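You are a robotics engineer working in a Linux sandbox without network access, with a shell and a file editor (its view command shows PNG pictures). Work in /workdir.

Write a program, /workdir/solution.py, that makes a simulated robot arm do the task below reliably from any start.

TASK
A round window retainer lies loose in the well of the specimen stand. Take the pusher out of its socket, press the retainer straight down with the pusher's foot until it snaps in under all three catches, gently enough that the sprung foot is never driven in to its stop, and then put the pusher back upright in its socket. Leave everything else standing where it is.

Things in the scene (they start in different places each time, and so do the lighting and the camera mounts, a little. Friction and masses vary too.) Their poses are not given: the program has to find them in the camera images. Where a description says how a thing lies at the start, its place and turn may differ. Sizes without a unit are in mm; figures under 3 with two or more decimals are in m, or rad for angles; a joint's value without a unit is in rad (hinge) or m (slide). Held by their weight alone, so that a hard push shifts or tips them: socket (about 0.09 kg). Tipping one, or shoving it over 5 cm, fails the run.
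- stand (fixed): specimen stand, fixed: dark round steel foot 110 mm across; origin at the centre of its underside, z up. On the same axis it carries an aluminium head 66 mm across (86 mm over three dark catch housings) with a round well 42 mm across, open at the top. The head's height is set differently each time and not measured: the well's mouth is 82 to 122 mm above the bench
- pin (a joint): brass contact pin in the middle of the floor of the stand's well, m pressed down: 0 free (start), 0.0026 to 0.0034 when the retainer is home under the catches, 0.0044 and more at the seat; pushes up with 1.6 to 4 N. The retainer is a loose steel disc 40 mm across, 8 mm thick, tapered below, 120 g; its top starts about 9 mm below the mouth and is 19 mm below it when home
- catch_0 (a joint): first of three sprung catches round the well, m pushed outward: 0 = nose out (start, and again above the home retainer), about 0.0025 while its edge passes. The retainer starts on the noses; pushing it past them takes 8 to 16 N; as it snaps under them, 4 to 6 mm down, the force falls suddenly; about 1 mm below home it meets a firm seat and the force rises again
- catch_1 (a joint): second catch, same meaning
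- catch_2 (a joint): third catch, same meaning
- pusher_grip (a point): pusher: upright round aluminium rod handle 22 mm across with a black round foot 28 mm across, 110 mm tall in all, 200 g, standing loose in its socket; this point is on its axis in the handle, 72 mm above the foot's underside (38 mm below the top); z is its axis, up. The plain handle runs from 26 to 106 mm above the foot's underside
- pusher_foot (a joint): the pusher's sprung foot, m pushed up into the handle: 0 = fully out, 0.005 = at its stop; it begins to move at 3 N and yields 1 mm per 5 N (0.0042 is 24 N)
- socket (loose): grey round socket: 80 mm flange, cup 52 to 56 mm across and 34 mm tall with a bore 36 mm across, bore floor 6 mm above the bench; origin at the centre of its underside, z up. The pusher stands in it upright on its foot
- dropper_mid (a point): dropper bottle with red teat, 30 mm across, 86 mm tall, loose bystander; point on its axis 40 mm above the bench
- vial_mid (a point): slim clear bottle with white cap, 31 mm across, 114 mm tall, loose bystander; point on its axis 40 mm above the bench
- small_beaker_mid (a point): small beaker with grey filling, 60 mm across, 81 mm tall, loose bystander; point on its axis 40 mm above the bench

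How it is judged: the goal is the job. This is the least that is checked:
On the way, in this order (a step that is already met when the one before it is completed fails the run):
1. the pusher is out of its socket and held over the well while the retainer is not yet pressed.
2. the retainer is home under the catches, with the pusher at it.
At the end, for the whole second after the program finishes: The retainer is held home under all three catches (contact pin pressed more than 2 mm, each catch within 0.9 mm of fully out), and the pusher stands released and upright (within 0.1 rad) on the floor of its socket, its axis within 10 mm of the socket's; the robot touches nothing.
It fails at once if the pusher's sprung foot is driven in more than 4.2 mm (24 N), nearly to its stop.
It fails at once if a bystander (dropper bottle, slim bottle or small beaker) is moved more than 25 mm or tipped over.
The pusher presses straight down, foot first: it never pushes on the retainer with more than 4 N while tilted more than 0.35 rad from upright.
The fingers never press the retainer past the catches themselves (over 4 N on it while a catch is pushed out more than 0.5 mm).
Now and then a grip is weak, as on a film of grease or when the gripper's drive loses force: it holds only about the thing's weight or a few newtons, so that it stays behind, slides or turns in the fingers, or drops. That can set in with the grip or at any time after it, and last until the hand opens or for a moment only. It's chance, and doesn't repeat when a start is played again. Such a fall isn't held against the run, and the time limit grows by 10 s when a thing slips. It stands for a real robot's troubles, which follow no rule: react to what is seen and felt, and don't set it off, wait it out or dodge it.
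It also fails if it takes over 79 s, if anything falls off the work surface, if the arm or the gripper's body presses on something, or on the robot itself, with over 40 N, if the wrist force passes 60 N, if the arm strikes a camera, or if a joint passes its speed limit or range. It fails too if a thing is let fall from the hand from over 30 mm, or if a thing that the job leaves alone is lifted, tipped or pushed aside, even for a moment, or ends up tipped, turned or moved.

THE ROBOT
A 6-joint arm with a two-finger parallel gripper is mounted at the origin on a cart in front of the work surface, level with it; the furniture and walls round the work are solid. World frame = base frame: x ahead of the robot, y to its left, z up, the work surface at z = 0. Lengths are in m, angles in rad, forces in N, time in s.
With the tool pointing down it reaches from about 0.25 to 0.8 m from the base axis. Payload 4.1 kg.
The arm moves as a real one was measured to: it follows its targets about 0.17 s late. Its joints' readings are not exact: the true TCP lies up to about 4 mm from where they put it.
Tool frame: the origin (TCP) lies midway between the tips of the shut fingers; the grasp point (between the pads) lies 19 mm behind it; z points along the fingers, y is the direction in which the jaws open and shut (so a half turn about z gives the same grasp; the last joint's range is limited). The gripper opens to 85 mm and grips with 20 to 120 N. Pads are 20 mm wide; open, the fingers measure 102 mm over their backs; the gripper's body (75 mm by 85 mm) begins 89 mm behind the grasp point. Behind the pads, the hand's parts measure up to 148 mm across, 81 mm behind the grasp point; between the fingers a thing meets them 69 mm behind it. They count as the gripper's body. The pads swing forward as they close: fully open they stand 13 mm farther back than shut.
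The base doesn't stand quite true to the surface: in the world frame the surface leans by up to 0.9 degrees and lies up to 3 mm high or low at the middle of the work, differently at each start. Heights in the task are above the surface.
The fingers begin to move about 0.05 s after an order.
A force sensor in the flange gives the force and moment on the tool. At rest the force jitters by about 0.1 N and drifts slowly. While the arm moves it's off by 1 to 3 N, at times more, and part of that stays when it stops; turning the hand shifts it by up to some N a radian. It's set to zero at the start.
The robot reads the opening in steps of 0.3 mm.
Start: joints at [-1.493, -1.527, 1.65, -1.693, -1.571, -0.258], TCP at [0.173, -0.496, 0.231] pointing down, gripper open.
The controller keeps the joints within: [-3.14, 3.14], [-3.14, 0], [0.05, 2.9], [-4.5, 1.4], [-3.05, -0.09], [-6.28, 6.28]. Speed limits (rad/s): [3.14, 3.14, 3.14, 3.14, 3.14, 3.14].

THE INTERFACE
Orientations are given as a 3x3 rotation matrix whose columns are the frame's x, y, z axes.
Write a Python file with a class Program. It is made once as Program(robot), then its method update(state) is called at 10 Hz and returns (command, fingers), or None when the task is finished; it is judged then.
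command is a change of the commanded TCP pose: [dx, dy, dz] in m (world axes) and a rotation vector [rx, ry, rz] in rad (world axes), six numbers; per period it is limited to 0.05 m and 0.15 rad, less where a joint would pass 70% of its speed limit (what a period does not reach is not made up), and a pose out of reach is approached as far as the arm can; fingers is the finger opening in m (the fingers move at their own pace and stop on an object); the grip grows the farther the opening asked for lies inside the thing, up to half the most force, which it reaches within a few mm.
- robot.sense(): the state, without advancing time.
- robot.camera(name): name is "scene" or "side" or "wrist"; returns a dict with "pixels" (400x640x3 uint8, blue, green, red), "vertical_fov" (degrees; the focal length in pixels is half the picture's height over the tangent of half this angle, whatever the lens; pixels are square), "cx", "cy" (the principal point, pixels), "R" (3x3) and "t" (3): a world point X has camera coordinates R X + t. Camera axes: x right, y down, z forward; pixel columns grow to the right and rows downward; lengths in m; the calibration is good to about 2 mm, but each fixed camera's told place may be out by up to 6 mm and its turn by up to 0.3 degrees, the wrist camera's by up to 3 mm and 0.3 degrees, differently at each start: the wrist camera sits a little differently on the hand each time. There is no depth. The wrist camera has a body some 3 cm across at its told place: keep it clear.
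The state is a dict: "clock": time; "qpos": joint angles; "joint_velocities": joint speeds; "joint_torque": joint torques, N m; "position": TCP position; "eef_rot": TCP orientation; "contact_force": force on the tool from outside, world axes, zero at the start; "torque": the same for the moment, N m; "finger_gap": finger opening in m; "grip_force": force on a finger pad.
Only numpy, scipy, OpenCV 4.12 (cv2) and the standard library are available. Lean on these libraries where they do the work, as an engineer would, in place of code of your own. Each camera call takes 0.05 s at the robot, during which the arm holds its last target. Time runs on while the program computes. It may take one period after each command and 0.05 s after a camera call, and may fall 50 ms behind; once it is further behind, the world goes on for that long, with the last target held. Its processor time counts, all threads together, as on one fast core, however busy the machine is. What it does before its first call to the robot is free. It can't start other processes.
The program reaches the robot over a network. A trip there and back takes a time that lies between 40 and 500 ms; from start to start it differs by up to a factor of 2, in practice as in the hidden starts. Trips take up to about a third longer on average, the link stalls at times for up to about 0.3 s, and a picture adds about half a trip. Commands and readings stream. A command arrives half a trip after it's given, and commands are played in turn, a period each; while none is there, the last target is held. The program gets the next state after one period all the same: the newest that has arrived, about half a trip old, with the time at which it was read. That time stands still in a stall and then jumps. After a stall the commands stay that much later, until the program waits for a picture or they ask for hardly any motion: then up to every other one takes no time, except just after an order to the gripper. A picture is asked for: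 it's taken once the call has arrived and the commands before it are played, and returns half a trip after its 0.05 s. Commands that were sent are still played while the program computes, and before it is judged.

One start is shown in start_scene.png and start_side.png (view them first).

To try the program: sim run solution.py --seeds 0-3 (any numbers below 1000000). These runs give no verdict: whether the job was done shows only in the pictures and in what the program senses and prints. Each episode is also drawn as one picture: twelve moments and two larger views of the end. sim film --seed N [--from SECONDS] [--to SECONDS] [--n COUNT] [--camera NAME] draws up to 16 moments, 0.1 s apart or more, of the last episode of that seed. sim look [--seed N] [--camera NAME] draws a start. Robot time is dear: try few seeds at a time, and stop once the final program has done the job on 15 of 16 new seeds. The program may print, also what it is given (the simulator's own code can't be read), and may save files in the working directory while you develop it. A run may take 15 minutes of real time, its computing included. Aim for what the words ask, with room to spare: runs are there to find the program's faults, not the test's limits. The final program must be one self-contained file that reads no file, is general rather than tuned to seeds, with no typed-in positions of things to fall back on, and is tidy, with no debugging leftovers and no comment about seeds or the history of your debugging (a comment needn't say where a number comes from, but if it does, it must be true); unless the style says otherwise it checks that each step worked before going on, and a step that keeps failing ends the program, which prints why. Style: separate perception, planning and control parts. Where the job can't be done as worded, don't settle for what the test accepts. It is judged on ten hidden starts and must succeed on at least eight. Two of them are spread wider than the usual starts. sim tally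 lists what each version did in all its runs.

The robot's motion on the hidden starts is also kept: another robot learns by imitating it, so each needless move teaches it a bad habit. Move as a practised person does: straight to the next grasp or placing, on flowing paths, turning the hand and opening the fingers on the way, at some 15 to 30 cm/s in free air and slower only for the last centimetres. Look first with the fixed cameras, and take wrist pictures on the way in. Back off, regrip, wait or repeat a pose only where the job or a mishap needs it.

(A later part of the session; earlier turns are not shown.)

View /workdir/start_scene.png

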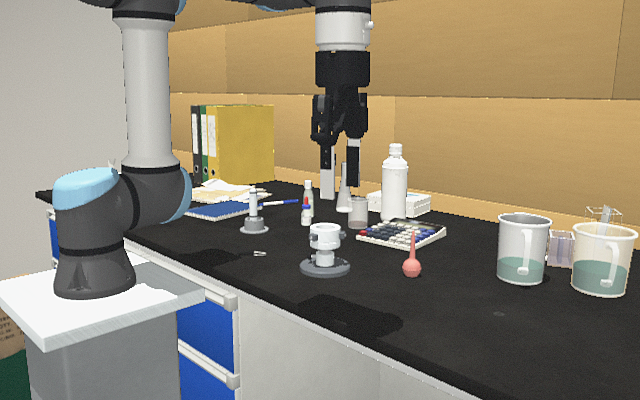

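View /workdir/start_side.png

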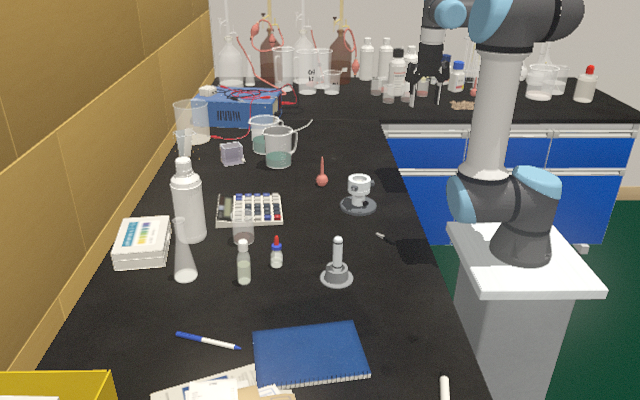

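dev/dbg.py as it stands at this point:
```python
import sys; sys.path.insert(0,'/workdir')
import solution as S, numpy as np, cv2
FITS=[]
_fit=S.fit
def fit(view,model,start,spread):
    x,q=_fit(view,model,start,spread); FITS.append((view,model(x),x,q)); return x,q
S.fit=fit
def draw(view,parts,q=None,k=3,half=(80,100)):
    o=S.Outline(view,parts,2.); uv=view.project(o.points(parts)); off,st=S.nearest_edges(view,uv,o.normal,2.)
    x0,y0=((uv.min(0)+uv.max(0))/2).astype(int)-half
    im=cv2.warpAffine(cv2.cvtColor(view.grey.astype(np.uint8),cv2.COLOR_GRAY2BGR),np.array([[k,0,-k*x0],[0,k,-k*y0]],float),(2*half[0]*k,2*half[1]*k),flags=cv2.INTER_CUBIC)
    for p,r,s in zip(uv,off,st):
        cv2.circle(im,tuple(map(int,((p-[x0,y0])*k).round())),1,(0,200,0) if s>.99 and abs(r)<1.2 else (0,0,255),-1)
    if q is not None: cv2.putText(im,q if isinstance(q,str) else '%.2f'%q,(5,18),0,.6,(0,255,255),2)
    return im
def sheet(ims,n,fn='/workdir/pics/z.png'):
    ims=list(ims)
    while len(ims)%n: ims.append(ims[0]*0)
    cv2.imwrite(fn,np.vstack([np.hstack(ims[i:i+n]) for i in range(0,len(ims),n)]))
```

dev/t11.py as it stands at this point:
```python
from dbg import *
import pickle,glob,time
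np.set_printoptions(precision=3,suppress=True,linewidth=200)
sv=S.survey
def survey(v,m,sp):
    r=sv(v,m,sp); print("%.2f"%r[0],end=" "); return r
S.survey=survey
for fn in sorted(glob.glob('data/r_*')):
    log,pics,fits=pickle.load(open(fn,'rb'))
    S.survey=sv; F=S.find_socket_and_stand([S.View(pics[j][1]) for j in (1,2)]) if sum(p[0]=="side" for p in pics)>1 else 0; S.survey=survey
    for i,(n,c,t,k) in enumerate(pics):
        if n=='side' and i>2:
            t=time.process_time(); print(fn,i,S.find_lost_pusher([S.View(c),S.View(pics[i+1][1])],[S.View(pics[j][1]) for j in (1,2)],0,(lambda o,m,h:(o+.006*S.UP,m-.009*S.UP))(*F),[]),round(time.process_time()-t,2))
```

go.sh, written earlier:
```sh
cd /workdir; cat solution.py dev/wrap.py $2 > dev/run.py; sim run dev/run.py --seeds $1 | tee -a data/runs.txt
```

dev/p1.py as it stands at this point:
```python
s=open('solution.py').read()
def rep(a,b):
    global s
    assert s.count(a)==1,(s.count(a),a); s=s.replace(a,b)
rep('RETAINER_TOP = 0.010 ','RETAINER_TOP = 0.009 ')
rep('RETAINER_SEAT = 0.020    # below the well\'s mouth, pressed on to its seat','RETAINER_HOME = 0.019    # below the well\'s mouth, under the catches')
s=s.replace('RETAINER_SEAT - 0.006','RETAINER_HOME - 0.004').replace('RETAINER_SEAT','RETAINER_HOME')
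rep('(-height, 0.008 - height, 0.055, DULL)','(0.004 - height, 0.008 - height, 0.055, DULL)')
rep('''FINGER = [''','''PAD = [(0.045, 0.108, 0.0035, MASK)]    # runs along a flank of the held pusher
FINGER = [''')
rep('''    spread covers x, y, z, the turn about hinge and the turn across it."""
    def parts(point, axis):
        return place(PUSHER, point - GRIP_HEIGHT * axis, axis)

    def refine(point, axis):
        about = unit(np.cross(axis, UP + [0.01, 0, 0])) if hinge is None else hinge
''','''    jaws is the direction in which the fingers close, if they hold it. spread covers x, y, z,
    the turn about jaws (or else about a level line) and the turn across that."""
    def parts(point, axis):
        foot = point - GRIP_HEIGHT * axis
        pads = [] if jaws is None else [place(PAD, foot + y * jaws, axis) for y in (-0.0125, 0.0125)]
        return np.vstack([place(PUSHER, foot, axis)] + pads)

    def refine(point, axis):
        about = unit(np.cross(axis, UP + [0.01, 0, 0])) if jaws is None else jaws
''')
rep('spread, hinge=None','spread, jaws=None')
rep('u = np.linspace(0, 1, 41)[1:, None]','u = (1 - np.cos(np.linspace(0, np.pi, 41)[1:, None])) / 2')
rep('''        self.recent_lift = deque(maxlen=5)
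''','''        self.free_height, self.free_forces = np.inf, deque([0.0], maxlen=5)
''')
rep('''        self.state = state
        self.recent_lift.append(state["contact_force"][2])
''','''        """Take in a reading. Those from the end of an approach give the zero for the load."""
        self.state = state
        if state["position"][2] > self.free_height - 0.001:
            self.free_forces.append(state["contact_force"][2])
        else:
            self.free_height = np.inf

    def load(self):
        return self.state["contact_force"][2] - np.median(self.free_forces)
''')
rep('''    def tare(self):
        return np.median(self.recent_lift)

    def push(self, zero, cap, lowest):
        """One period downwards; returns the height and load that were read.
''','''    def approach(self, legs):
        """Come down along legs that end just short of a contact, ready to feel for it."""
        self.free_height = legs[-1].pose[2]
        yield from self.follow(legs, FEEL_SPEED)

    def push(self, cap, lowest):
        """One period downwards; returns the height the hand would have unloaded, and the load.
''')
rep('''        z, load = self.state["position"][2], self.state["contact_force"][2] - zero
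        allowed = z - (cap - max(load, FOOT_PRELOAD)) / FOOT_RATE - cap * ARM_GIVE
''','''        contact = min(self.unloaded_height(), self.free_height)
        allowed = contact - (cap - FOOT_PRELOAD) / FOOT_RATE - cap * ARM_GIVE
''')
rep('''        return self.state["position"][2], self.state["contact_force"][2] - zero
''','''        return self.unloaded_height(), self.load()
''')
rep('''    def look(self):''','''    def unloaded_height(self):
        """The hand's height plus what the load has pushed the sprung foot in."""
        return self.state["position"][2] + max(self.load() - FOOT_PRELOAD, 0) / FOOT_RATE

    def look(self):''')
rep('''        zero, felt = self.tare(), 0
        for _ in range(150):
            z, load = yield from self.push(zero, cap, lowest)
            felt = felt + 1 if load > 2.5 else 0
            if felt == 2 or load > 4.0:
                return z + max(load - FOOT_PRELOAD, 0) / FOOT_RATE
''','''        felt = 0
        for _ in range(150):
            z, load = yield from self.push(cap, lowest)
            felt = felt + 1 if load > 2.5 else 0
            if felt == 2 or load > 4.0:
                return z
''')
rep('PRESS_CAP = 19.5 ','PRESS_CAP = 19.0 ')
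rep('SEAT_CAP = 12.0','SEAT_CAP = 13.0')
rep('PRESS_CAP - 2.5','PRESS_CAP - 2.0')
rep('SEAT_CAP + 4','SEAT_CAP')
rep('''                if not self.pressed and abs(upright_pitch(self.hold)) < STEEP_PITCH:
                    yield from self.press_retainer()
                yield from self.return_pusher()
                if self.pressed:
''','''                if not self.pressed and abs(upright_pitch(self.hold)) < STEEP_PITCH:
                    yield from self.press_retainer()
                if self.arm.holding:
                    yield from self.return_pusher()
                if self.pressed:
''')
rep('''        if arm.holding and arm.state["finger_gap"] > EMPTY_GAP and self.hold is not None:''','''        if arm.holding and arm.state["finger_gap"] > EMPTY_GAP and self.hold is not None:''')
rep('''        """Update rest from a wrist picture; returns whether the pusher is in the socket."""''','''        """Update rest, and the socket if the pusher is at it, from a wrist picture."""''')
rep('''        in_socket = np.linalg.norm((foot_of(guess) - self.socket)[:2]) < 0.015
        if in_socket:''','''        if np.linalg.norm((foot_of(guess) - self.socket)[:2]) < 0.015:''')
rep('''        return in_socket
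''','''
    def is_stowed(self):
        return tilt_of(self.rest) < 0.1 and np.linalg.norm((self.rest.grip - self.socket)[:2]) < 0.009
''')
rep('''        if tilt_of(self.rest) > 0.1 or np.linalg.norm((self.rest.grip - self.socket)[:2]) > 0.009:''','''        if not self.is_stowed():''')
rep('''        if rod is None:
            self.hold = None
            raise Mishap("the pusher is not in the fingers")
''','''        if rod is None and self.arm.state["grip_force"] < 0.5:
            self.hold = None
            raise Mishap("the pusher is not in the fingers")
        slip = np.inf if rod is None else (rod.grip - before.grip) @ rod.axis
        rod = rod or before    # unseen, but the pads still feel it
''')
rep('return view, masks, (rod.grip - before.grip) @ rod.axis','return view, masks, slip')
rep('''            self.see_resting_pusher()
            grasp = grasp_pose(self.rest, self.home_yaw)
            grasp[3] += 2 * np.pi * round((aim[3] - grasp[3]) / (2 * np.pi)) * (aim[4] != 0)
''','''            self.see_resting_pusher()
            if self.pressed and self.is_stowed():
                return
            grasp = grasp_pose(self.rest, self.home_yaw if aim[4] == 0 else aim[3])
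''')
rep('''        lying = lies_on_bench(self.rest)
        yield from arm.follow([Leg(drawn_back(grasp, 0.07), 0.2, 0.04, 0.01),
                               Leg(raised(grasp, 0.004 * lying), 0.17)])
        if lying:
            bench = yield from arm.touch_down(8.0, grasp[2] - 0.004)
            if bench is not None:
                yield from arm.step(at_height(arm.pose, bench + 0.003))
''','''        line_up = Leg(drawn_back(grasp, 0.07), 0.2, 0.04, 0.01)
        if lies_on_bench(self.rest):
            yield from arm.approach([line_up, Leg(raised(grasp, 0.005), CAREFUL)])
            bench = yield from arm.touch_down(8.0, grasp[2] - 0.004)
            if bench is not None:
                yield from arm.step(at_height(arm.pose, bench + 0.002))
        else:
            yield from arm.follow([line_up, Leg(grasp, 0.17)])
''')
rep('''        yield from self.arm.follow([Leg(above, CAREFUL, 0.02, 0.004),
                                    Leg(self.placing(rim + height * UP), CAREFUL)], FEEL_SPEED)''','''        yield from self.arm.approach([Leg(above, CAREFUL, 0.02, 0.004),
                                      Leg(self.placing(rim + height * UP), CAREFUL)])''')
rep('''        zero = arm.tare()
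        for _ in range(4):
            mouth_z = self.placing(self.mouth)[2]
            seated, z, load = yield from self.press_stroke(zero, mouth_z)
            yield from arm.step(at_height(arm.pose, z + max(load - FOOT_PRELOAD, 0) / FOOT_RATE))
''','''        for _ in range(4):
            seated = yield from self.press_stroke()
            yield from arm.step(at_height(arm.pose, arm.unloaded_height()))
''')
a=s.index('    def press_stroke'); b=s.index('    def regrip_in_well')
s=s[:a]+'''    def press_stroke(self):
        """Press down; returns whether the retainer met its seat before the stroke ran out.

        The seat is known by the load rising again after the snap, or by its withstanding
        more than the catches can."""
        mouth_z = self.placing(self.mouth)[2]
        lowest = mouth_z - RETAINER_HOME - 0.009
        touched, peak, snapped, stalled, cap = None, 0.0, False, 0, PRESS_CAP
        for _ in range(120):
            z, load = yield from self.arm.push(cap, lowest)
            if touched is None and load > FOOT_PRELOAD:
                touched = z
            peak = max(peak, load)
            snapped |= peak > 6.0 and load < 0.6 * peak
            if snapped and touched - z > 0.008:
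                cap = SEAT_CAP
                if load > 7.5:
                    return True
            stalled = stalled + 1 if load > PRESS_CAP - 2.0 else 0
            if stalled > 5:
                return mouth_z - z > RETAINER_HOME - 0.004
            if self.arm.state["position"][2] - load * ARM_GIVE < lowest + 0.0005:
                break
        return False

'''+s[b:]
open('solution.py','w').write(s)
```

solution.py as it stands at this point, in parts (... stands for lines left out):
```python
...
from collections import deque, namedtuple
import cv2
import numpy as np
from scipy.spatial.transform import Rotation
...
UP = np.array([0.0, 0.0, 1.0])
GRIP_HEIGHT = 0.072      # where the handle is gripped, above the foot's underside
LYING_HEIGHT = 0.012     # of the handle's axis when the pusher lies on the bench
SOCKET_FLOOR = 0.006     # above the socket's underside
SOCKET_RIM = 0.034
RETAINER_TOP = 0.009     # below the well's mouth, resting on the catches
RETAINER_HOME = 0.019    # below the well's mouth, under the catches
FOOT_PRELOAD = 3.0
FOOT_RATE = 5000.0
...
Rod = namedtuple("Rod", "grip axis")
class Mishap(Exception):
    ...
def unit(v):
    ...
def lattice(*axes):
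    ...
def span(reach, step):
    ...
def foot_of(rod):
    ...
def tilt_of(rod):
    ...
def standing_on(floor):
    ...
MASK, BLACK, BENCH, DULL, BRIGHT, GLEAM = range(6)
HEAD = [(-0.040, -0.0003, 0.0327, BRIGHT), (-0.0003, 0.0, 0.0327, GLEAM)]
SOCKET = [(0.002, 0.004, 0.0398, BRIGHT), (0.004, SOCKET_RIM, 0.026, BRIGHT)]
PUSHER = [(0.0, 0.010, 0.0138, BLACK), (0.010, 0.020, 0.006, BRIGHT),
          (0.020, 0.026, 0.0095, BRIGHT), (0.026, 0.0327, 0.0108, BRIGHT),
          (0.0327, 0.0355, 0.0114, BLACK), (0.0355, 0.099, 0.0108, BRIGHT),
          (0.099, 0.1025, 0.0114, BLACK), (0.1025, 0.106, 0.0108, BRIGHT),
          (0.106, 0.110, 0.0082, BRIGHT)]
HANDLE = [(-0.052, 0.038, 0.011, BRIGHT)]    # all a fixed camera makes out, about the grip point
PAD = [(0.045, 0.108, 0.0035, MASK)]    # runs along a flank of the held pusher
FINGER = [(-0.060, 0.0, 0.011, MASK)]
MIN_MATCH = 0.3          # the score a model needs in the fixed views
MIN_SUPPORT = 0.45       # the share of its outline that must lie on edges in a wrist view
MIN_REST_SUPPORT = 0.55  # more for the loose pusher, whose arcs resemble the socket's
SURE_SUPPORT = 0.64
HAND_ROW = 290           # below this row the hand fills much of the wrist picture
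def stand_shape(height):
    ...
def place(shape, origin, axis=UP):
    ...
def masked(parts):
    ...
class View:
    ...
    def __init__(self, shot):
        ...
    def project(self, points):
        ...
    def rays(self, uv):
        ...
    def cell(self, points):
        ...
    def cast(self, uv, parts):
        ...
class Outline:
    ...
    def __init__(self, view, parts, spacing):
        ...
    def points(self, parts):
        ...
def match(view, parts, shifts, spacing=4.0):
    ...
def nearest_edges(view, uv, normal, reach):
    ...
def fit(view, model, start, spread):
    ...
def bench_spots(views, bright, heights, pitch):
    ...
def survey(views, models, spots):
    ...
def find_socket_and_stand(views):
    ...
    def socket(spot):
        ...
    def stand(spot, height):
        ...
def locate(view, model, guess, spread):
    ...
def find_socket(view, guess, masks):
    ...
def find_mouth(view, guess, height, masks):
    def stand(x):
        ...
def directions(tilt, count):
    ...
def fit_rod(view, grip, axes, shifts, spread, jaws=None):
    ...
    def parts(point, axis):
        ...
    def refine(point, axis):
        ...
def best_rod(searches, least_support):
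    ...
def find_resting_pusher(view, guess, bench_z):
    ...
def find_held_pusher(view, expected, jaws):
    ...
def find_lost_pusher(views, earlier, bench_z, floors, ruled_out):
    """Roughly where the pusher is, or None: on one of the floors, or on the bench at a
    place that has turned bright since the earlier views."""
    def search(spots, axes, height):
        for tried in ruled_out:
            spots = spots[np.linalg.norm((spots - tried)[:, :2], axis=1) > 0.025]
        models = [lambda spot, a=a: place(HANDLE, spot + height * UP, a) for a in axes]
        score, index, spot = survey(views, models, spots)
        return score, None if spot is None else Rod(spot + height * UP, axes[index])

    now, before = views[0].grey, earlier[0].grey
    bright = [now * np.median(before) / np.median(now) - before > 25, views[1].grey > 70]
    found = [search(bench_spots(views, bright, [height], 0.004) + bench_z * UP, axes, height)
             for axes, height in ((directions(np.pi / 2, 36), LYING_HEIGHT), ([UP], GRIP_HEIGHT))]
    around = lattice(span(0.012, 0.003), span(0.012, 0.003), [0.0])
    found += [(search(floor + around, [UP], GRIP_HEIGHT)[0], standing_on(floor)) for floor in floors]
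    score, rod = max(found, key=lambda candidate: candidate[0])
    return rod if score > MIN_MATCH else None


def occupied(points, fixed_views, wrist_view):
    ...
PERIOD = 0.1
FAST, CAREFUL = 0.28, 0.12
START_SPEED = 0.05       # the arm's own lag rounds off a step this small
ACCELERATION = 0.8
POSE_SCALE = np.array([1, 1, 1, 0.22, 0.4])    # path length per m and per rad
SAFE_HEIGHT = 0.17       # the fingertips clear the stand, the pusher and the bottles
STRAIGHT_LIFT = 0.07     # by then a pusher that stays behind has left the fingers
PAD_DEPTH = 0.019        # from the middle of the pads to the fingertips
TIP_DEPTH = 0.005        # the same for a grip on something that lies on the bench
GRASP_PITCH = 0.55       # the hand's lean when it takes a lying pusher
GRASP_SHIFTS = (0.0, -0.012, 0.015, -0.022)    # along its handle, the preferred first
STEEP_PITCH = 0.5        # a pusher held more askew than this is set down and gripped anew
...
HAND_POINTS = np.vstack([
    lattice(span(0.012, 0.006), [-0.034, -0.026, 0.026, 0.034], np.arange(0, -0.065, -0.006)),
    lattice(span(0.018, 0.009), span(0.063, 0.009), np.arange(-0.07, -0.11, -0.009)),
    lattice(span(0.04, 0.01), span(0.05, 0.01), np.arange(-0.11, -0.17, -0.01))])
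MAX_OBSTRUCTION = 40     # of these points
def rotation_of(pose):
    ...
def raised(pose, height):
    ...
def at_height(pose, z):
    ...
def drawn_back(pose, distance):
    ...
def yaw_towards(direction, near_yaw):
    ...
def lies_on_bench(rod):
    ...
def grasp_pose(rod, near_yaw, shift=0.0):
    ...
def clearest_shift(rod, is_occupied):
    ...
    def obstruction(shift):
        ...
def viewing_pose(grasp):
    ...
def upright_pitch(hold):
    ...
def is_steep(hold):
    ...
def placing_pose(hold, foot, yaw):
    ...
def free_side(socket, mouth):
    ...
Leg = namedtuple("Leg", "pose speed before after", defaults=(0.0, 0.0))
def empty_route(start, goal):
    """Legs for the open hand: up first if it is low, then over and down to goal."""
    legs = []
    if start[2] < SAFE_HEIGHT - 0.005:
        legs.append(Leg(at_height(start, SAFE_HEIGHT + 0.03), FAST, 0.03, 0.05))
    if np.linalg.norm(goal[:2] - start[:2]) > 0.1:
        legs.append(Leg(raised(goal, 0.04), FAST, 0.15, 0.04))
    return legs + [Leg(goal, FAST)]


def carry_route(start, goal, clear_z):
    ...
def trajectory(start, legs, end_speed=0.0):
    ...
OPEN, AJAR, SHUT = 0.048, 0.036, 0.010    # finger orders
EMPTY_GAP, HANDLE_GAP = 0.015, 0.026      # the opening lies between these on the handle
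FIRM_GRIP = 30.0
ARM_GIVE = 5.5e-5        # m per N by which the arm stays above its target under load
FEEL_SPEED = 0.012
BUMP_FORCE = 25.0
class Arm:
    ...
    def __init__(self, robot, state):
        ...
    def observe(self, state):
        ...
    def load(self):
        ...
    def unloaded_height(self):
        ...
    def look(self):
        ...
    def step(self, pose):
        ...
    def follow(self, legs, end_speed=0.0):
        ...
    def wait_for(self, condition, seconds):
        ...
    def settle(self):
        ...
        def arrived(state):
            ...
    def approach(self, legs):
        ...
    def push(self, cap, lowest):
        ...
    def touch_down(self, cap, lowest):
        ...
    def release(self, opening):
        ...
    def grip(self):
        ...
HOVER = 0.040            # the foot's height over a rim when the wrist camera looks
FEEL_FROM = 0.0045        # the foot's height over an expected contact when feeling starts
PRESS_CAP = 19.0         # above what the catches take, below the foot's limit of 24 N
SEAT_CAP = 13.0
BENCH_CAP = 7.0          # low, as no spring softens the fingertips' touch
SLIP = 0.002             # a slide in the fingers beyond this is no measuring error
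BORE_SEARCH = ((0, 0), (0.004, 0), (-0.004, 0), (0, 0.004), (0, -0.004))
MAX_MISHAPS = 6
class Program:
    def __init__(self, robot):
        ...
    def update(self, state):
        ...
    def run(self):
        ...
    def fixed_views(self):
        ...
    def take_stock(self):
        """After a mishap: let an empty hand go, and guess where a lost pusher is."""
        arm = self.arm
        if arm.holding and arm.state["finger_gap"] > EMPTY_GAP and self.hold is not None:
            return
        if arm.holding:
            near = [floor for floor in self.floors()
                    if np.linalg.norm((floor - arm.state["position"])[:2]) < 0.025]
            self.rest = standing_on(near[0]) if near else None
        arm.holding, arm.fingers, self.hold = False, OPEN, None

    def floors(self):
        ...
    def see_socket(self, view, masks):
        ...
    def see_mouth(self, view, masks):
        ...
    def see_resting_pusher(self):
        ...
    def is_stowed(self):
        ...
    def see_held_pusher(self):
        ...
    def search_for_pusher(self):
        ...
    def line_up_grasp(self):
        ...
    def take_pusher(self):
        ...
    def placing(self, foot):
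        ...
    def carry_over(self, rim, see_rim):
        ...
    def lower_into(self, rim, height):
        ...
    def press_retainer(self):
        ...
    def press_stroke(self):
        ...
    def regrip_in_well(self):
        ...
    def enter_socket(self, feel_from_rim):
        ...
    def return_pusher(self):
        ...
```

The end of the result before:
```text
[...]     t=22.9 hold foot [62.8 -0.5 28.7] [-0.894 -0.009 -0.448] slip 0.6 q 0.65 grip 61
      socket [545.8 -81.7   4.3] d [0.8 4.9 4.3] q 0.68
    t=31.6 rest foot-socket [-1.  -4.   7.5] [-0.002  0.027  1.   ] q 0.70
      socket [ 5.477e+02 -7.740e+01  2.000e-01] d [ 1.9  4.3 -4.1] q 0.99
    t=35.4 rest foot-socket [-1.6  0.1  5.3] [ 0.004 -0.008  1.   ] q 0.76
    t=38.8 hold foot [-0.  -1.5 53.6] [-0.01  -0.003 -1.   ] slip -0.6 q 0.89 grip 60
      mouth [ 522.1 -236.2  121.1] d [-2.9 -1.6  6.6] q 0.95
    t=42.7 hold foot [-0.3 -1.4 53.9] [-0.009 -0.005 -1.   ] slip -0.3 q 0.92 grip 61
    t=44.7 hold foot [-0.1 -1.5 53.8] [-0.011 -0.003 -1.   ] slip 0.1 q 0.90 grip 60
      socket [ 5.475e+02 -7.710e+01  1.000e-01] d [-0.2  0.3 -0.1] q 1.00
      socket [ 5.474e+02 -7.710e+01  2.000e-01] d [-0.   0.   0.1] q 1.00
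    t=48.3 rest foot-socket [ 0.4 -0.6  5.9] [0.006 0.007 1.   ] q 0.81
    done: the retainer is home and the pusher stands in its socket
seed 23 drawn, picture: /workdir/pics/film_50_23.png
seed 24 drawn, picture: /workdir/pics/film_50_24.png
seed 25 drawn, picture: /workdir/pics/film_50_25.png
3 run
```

```bash
cd /workdir; cat > dev/t14.py <<'E'
from dbg import *
import pickle,glob
fs=sorted(glob.glob('data/r_*'))
for fn in fs[-4:]:
    log,pics,fits=pickle.load(open(fn,'rb'))
    if len(pics)>20: break
print(fn);ims=[]
for i in (6,7):
    F=fits[pics[i][3]:pics[i+1][3]]; print([round(float(f[3]),2) for f in F],F[0][2]); ims.append(draw(S.View(pics[i][1]),F[0][1],F[0][3],4,(80,100)))
ims.append(cv2.resize(pics[8][1]['pixels'][130:280,280:400],(640,800)))
sheet(ims,3)
E
python3 dev/t14.py
```

View /workdir/pics/z.png

```text
data/r_1799219100880479603.pkl
Traceback (most recent call last):
  File "/workdir/dev/t14.py", line 9, in <module>
    F=fits[pics[i][3]:pics[i+1][3]]; print([round(float(f[3]),2) for f in F],F[0][2]); ims.append(draw(S.View(pics[i][1]),F[0][1],F[0][3],4,(80,100)))
                                                                             ~^^^
IndexError: list index out of range
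```

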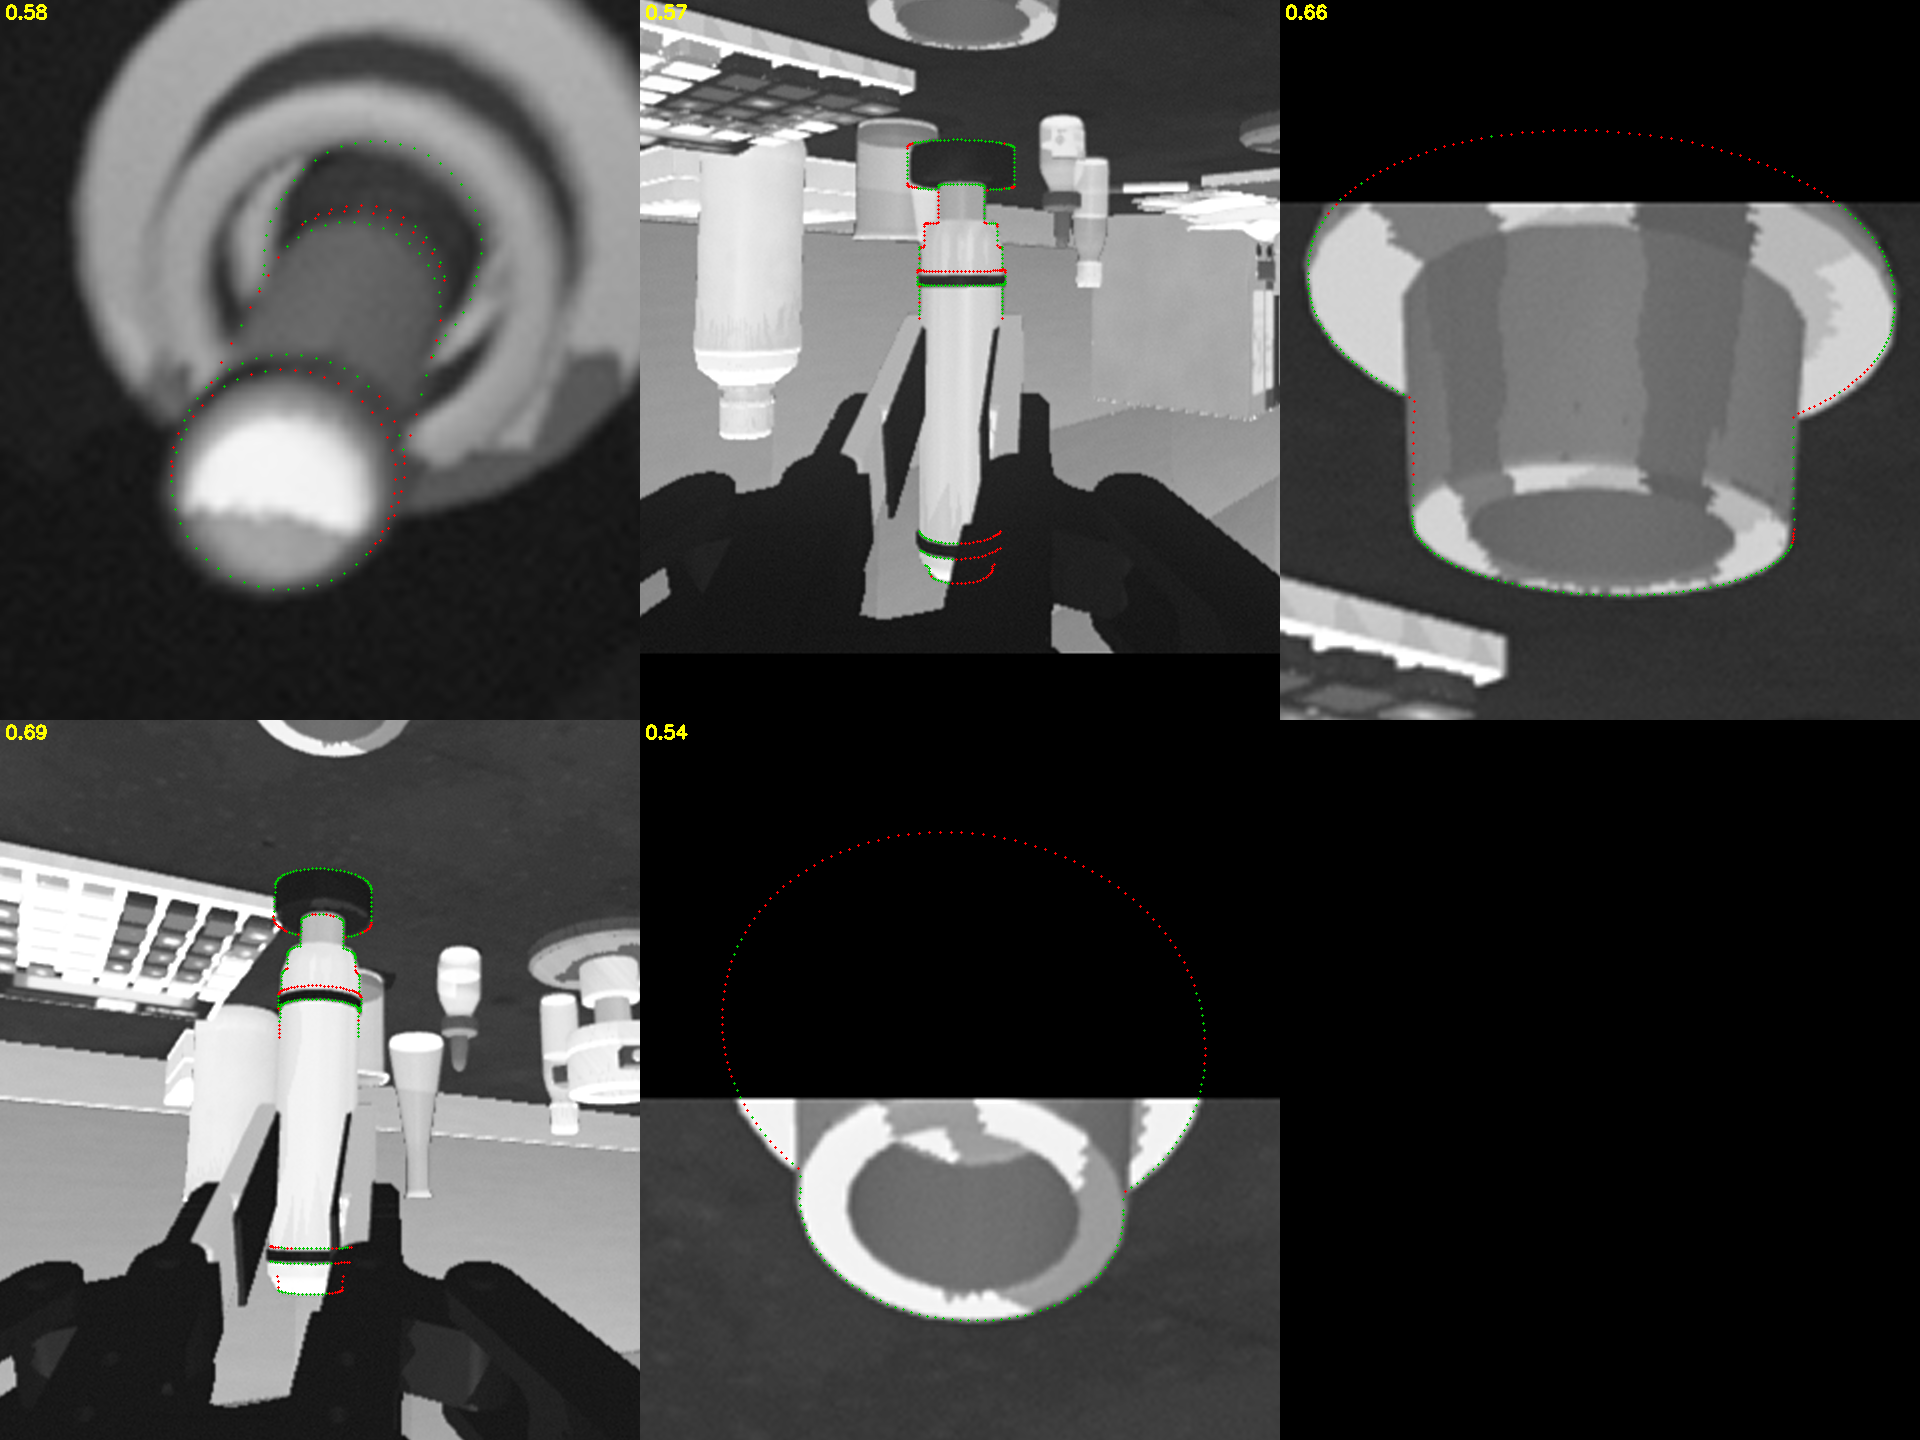

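```bash
cd /workdir; cat > dev/t14.py <<'E'
from dbg import *
import pickle,glob
log,pics,fits=pickle.load(open('data/r_1799219100880479603.pkl','rb'))
print([(i,p[0],round(p[2],1)) for i,p in enumerate(pics)])
sheet([pics[i][1]['pixels'] for i in (6,7,8,10,11,12)],3)
for l in log:
    if 10<l[0]['clock']<12.3: print(round(l[0]['clock'],2),(l[0]['position']*1e3).round(),l[0]['finger_gap'],l[0]['contact_force'].round(1),l[2])
E
python3 dev/t14.py
```

View /workdir/pics/z.png

```text
[(0, 'wrist', 0.2), (1, 'side', 0.5), (2, 'scene', 0.9), (3, 'wrist', 3.5), (4, 'wrist', 7.0), (5, 'wrist', 10.5), (6, 'side', 12.0), (7, 'scene', 12.3), (8, 'wrist', 14.3), (9, 'wrist', 14.8), (10, 'side', 15.3), (11, 'scene', 15.6), (12, 'wrist', 17.7), (13, 'wrist', 18.3), (14, 'side', 18.8), (15, 'scene', 19.1), (16, 'wrist', 20.3), (17, 'wrist', 20.9), (18, 'side', 21.5), (19, 'scene', 21.8), (20, 'wrist', 22.9), (21, 'wrist', 23.4), (22, 'side', 23.8), (23, 'scene', 24.2), (24, 'wrist', 26.0), (25, 'wrist', 26.5), (26, 'side', 27.0), (27, 'scene', 27.3), (28, 'wrist', 29.1), (29, 'wrist', 29.6)]
10.03 [ 473. -269.  141.] 0.019964000000000003 [-1.3  0.8  6.8] press_retainer
10.13 [ 473. -269.  141.] 0.019964000000000003 [-1.6  1.2  8.2] return_pusher/carry_over/follow
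10.56 [ 473. -269.  142.] 0.02 [0.  0.1 0.8] return_pusher/carry_over/follow
10.66 [ 473. -269.  142.] 0.02 [-0.1  0.4  0.8] return_pusher/carry_over/follow
10.76 [ 473. -268.  144.] 0.02 [-0.1  0.2 -0.4] return_pusher/carry_over/follow
10.86 [ 473. -268.  150.] 0.02 [ 0.  -0.  -1.2] return_pusher/carry_over/follow
10.95 [ 473. -269.  163.] 0.02 [-0.4  0.  -0.2] return_pusher/carry_over/follow
11.05 [ 473. -269.  181.] 0.02 [-0.4  0.9 -1. ] return_pusher/carry_over/follow
11.16 [ 473. -268.  202.] 0.02 [-0.6  0.7  1.5] return_pusher/carry_over/follow
11.26 [ 472. -264.  217.] 0.02 [ 0.2 -0.3  1.7] return_pusher/carry_over/follow
11.36 [ 470. -252.  227.] 0.02 [ 0.1 -1.7  0.3] return_pusher/carry_over/follow
11.45 [ 468. -236.  231.] 0.02 [-0.  -1.5  1.3] return_pusher/carry_over/follow
11.55 [ 465. -215.  231.] 0.02 [0.1 0.6 1.7] return_pusher/carry_over/follow
11.66 [ 462. -191.  228.] 0.009982000000000001 [-1.  -1.5  1. ] take_pusher/line_up_grasp/follow
```

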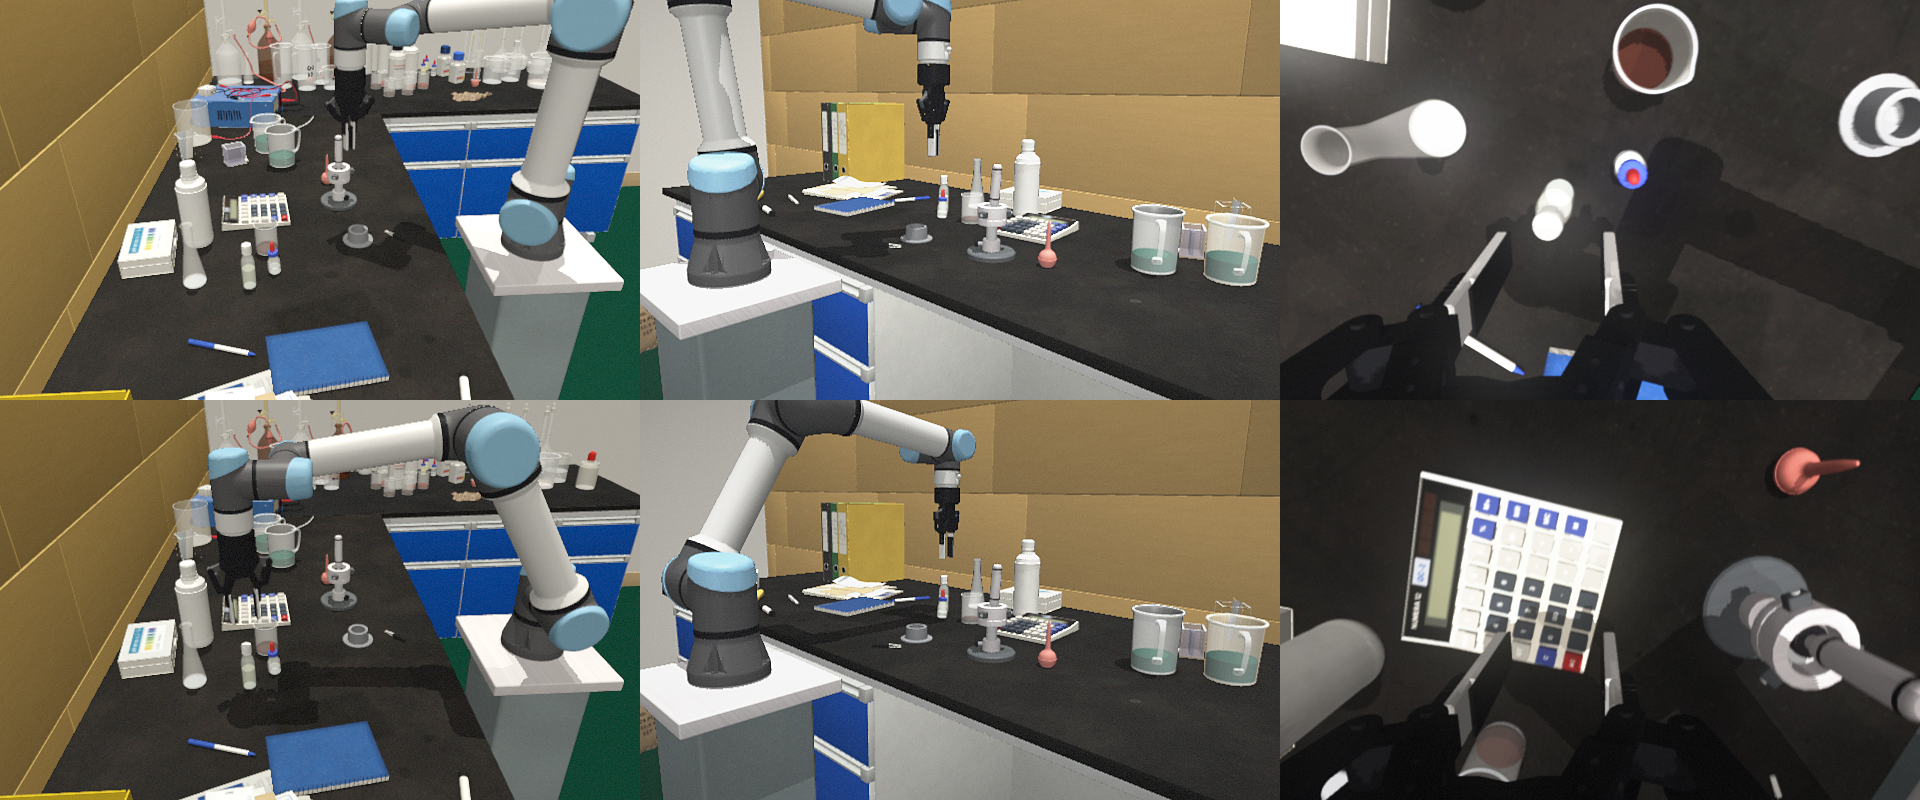

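```bash
cd /workdir; cat > dev/p10.py <<'E'
exec(open('dev/p1.py').read().split("rep('RETAINER_TOP")[0])
rep('''    now, before = views[0].grey, earlier[0].grey
    bright = [now * np.median(before) / np.median(now) - before > 25, views[1].grey > 70]
''','''    side, before = views[0].grey, cv2.dilate(earlier[0].grey, np.ones((3, 3)))
    bright = [(before < 100) & (side > before + 45), views[1].grey > 75]
''')
rep('''    if start[2] < SAFE_HEIGHT - 0.005:
        legs.append(Leg(at_height(start, SAFE_HEIGHT + 0.03), FAST, 0.03, 0.05))
''','''    clear_z = max(SAFE_HEIGHT, goal[2] - 0.03)
    if start[2] < clear_z - 0.005:
        legs.append(Leg(at_height(start, clear_z + 0.03), FAST, 0.03, 0.05))
''')
rep('[:2]) < 0.025]\n            self.rest','[:2]) < 0.04]\n            self.rest')
open('solution.py','w').write(s)
E
python3 dev/p10.py; python3 dev/t11.py | cut -c1-170;  bash dev/go.sh 15 dev/f_stay.py | grep -v -E "pkl|printed|stroke True"
```

```text
0.00 0.32 0.56 0.13 data/r_1799217706797779893.pkl 4 Rod(grip=array([ 0.47 , -0.264,  0.078]), axis=array([0., 0., 1.])) 0.14
0.43 0.68 0.14 0.11 data/r_1799217775904466002.pkl 4 Rod(grip=array([ 0.478, -0.032,  0.072]), axis=array([0., 0., 1.])) 0.47
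0.60 0.34 0.12 0.18 data/r_1799217876309566120.pkl 4 Rod(grip=array([0.606, 0.028, 0.012]), axis=array([-0.985,  0.174,  0.   ])) 0.46
0.73 0.33 0.27 0.06 data/r_1799217917454332447.pkl 4 Rod(grip=array([ 0.482, -0.12 ,  0.012]), axis=array([-0.5  , -0.866,  0.   ])) 0.47
0.74 0.33 0.20 0.10 data/r_1799217917464206229.pkl 4 Rod(grip=array([ 0.426, -0.136,  0.012]), axis=array([-0.5  ,  0.866,  0.   ])) 0.47
0.35 0.54 0.27 0.06 data/r_1799218403867199760.pkl 6 Rod(grip=array([ 0.526, -0.024,  0.072]), axis=array([0., 0., 1.])) 0.45
0.67 0.21 0.19 0.11 data/r_1799218406466088331.pkl 6 Rod(grip=array([ 0.406, -0.06 ,  0.012]), axis=array([-0.766, -0.643,  0.   ])) 0.47
0.67 0.26 0.18 0.10 data/r_1799218406466088331.pkl 9 Rod(grip=array([ 0.406, -0.06 ,  0.012]), axis=array([-0.766, -0.643,  0.   ])) 0.13
0.67 0.43 0.19 0.10 data/r_1799218406466088331.pkl 12 Rod(grip=array([ 0.418, -0.048,  0.012]), axis=array([0.766, 0.643, 0.   ])) 0.13
0.67 0.43 0.20 0.10 data/r_1799218406466088331.pkl 14 Rod(grip=array([ 0.418, -0.048,  0.012]), axis=array([0.766, 0.643, 0.   ])) 0.12
0.67 0.25 0.15 0.10 data/r_1799218406466088331.pkl 18 Rod(grip=array([ 0.406, -0.06 ,  0.012]), axis=array([-0.766, -0.643,  0.   ])) 0.08
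0.68 0.21 0.19 0.11 data/r_1799218628712513382.pkl 6 Rod(grip=array([ 0.406, -0.06 ,  0.012]), axis=array([-0.766, -0.643,  0.   ])) 0.41
0.64 0.21 0.20 0.11 data/r_1799218919199918003.pkl 6 Rod(grip=array([ 0.414, -0.052,  0.012]), axis=array([0.866, 0.5  , 0.   ])) 0.46
0.00 0.39 0.14 0.25 data/r_1799219100880479603.pkl 6 Rod(grip=array([ 0.458, -0.428,  0.072]), axis=array([0., 0., 1.])) 0.11
0.39 0.38 0.17 0.26 data/r_1799219100880479603.pkl 10 Rod(grip=array([ 0.762, -0.128,  0.012]), axis=array([0.94 , 0.342, 0.   ])) 0.37
0.00 0.39 0.17 0.26 data/r_1799219100880479603.pkl 14 Rod(grip=array([ 0.458, -0.428,  0.072]), axis=array([0., 0., 1.])) 0.03
0.00 0.39 0.16 0.26 data/r_1799219100880479603.pkl 18 Rod(grip=array([ 0.458, -0.428,  0.072]), axis=array([0., 0., 1.])) 0.03
0.00 0.38 0.15 0.26 data/r_1799219100880479603.pkl 22 Rod(grip=array([ 0.458, -0.428,  0.072]), axis=array([0., 0., 1.])) 0.03
0.24 0.34 0.16 0.11 data/r_1799219100880479603.pkl 26 Rod(grip=array([ 0.466, -0.42 ,  0.072]), axis=array([0., 0., 1.])) 0.13
0.37 0.61 0.09 0.04 data/r_1799219115963592715.pkl 4 Rod(grip=array([ 0.45 , -0.196,  0.072]), axis=array([0., 0., 1.])) 0.46
0.41 0.70 0.11 0.17 data/r_1799219117343016281.pkl 4 Rod(grip=array([0.454, 0.032, 0.072]), axis=array([0., 0., 1.])) 0.46
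0.72 0.31 0.24 0.14 data/r_1799219118321651942.pkl 5 Rod(grip=array([ 0.462, -0.128,  0.012]), axis=array([-0., -1.,  0.])) 0.47
seed 15: ran (27.75 s, 0.33 s of it while the program computed)
  peaks (forces smoothed over 0.04 s; joint_speed as a share of its limit): {'wrist_N': 9.34, 'joint_speed': 0.43}
      socket [442.4 -50.1  -3.8] d [ 4.4  5.9 -3.8] q 0.98
    t=3.2 rest foot-socket [-0.7  0.3  4.6] [-0.005 -0.021  1.   ] q 0.71
    t=6.7 hold foot [ 0.1 -2.6 51.3] [ 0.004 -0.003 -1.   ] slip 1.7 q 0.81 grip 59
      mouth [ 475.1 -267.8  111.8] d [-3.3 -5.6  0.1] q 0.85
    t=10.2 hold foot [-0.2 -2.4 50.5] [ 0.011 -0.003 -1.   ] slip 0.8 q 0.91 grip 61
    at 11.7 s: the pusher slipped out of the fingers
    t=13.5 rest foot-socket [  32.7 -196.6   98.5] [ 0.04  -0.273  0.961] q 0.68
    t=16.7 rest foot-socket [  27.9 -224.3   98.4] [ 0.032 -0.029  0.999] q 0.74
    t=17.7 rest foot-socket [  28.3 -225.7   95.9] [ 0.032 -0.02   0.999] q 0.69
    t=23.3 hold foot [ 3.2 -2.6 53.5] [-0.036 -0.001 -0.999] slip -0.6 q 0.88 grip 61
      socket [441.9 -50.8  -4.3] d [-0.6 -0.7 -0.5] q 1.00
      socket [441.9 -51.   -1.6] d [ 0.  -0.2  2.6] q 1.00
    t=26.1 rest foot-socket [0.  0.7 4.7] [-0.009 -0.011  1.   ] q 0.69
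    done: the retainer is home and the pusher stands in its socket
seed 15 drawn, picture: /workdir/pics/film_51_15.png
1 run
```

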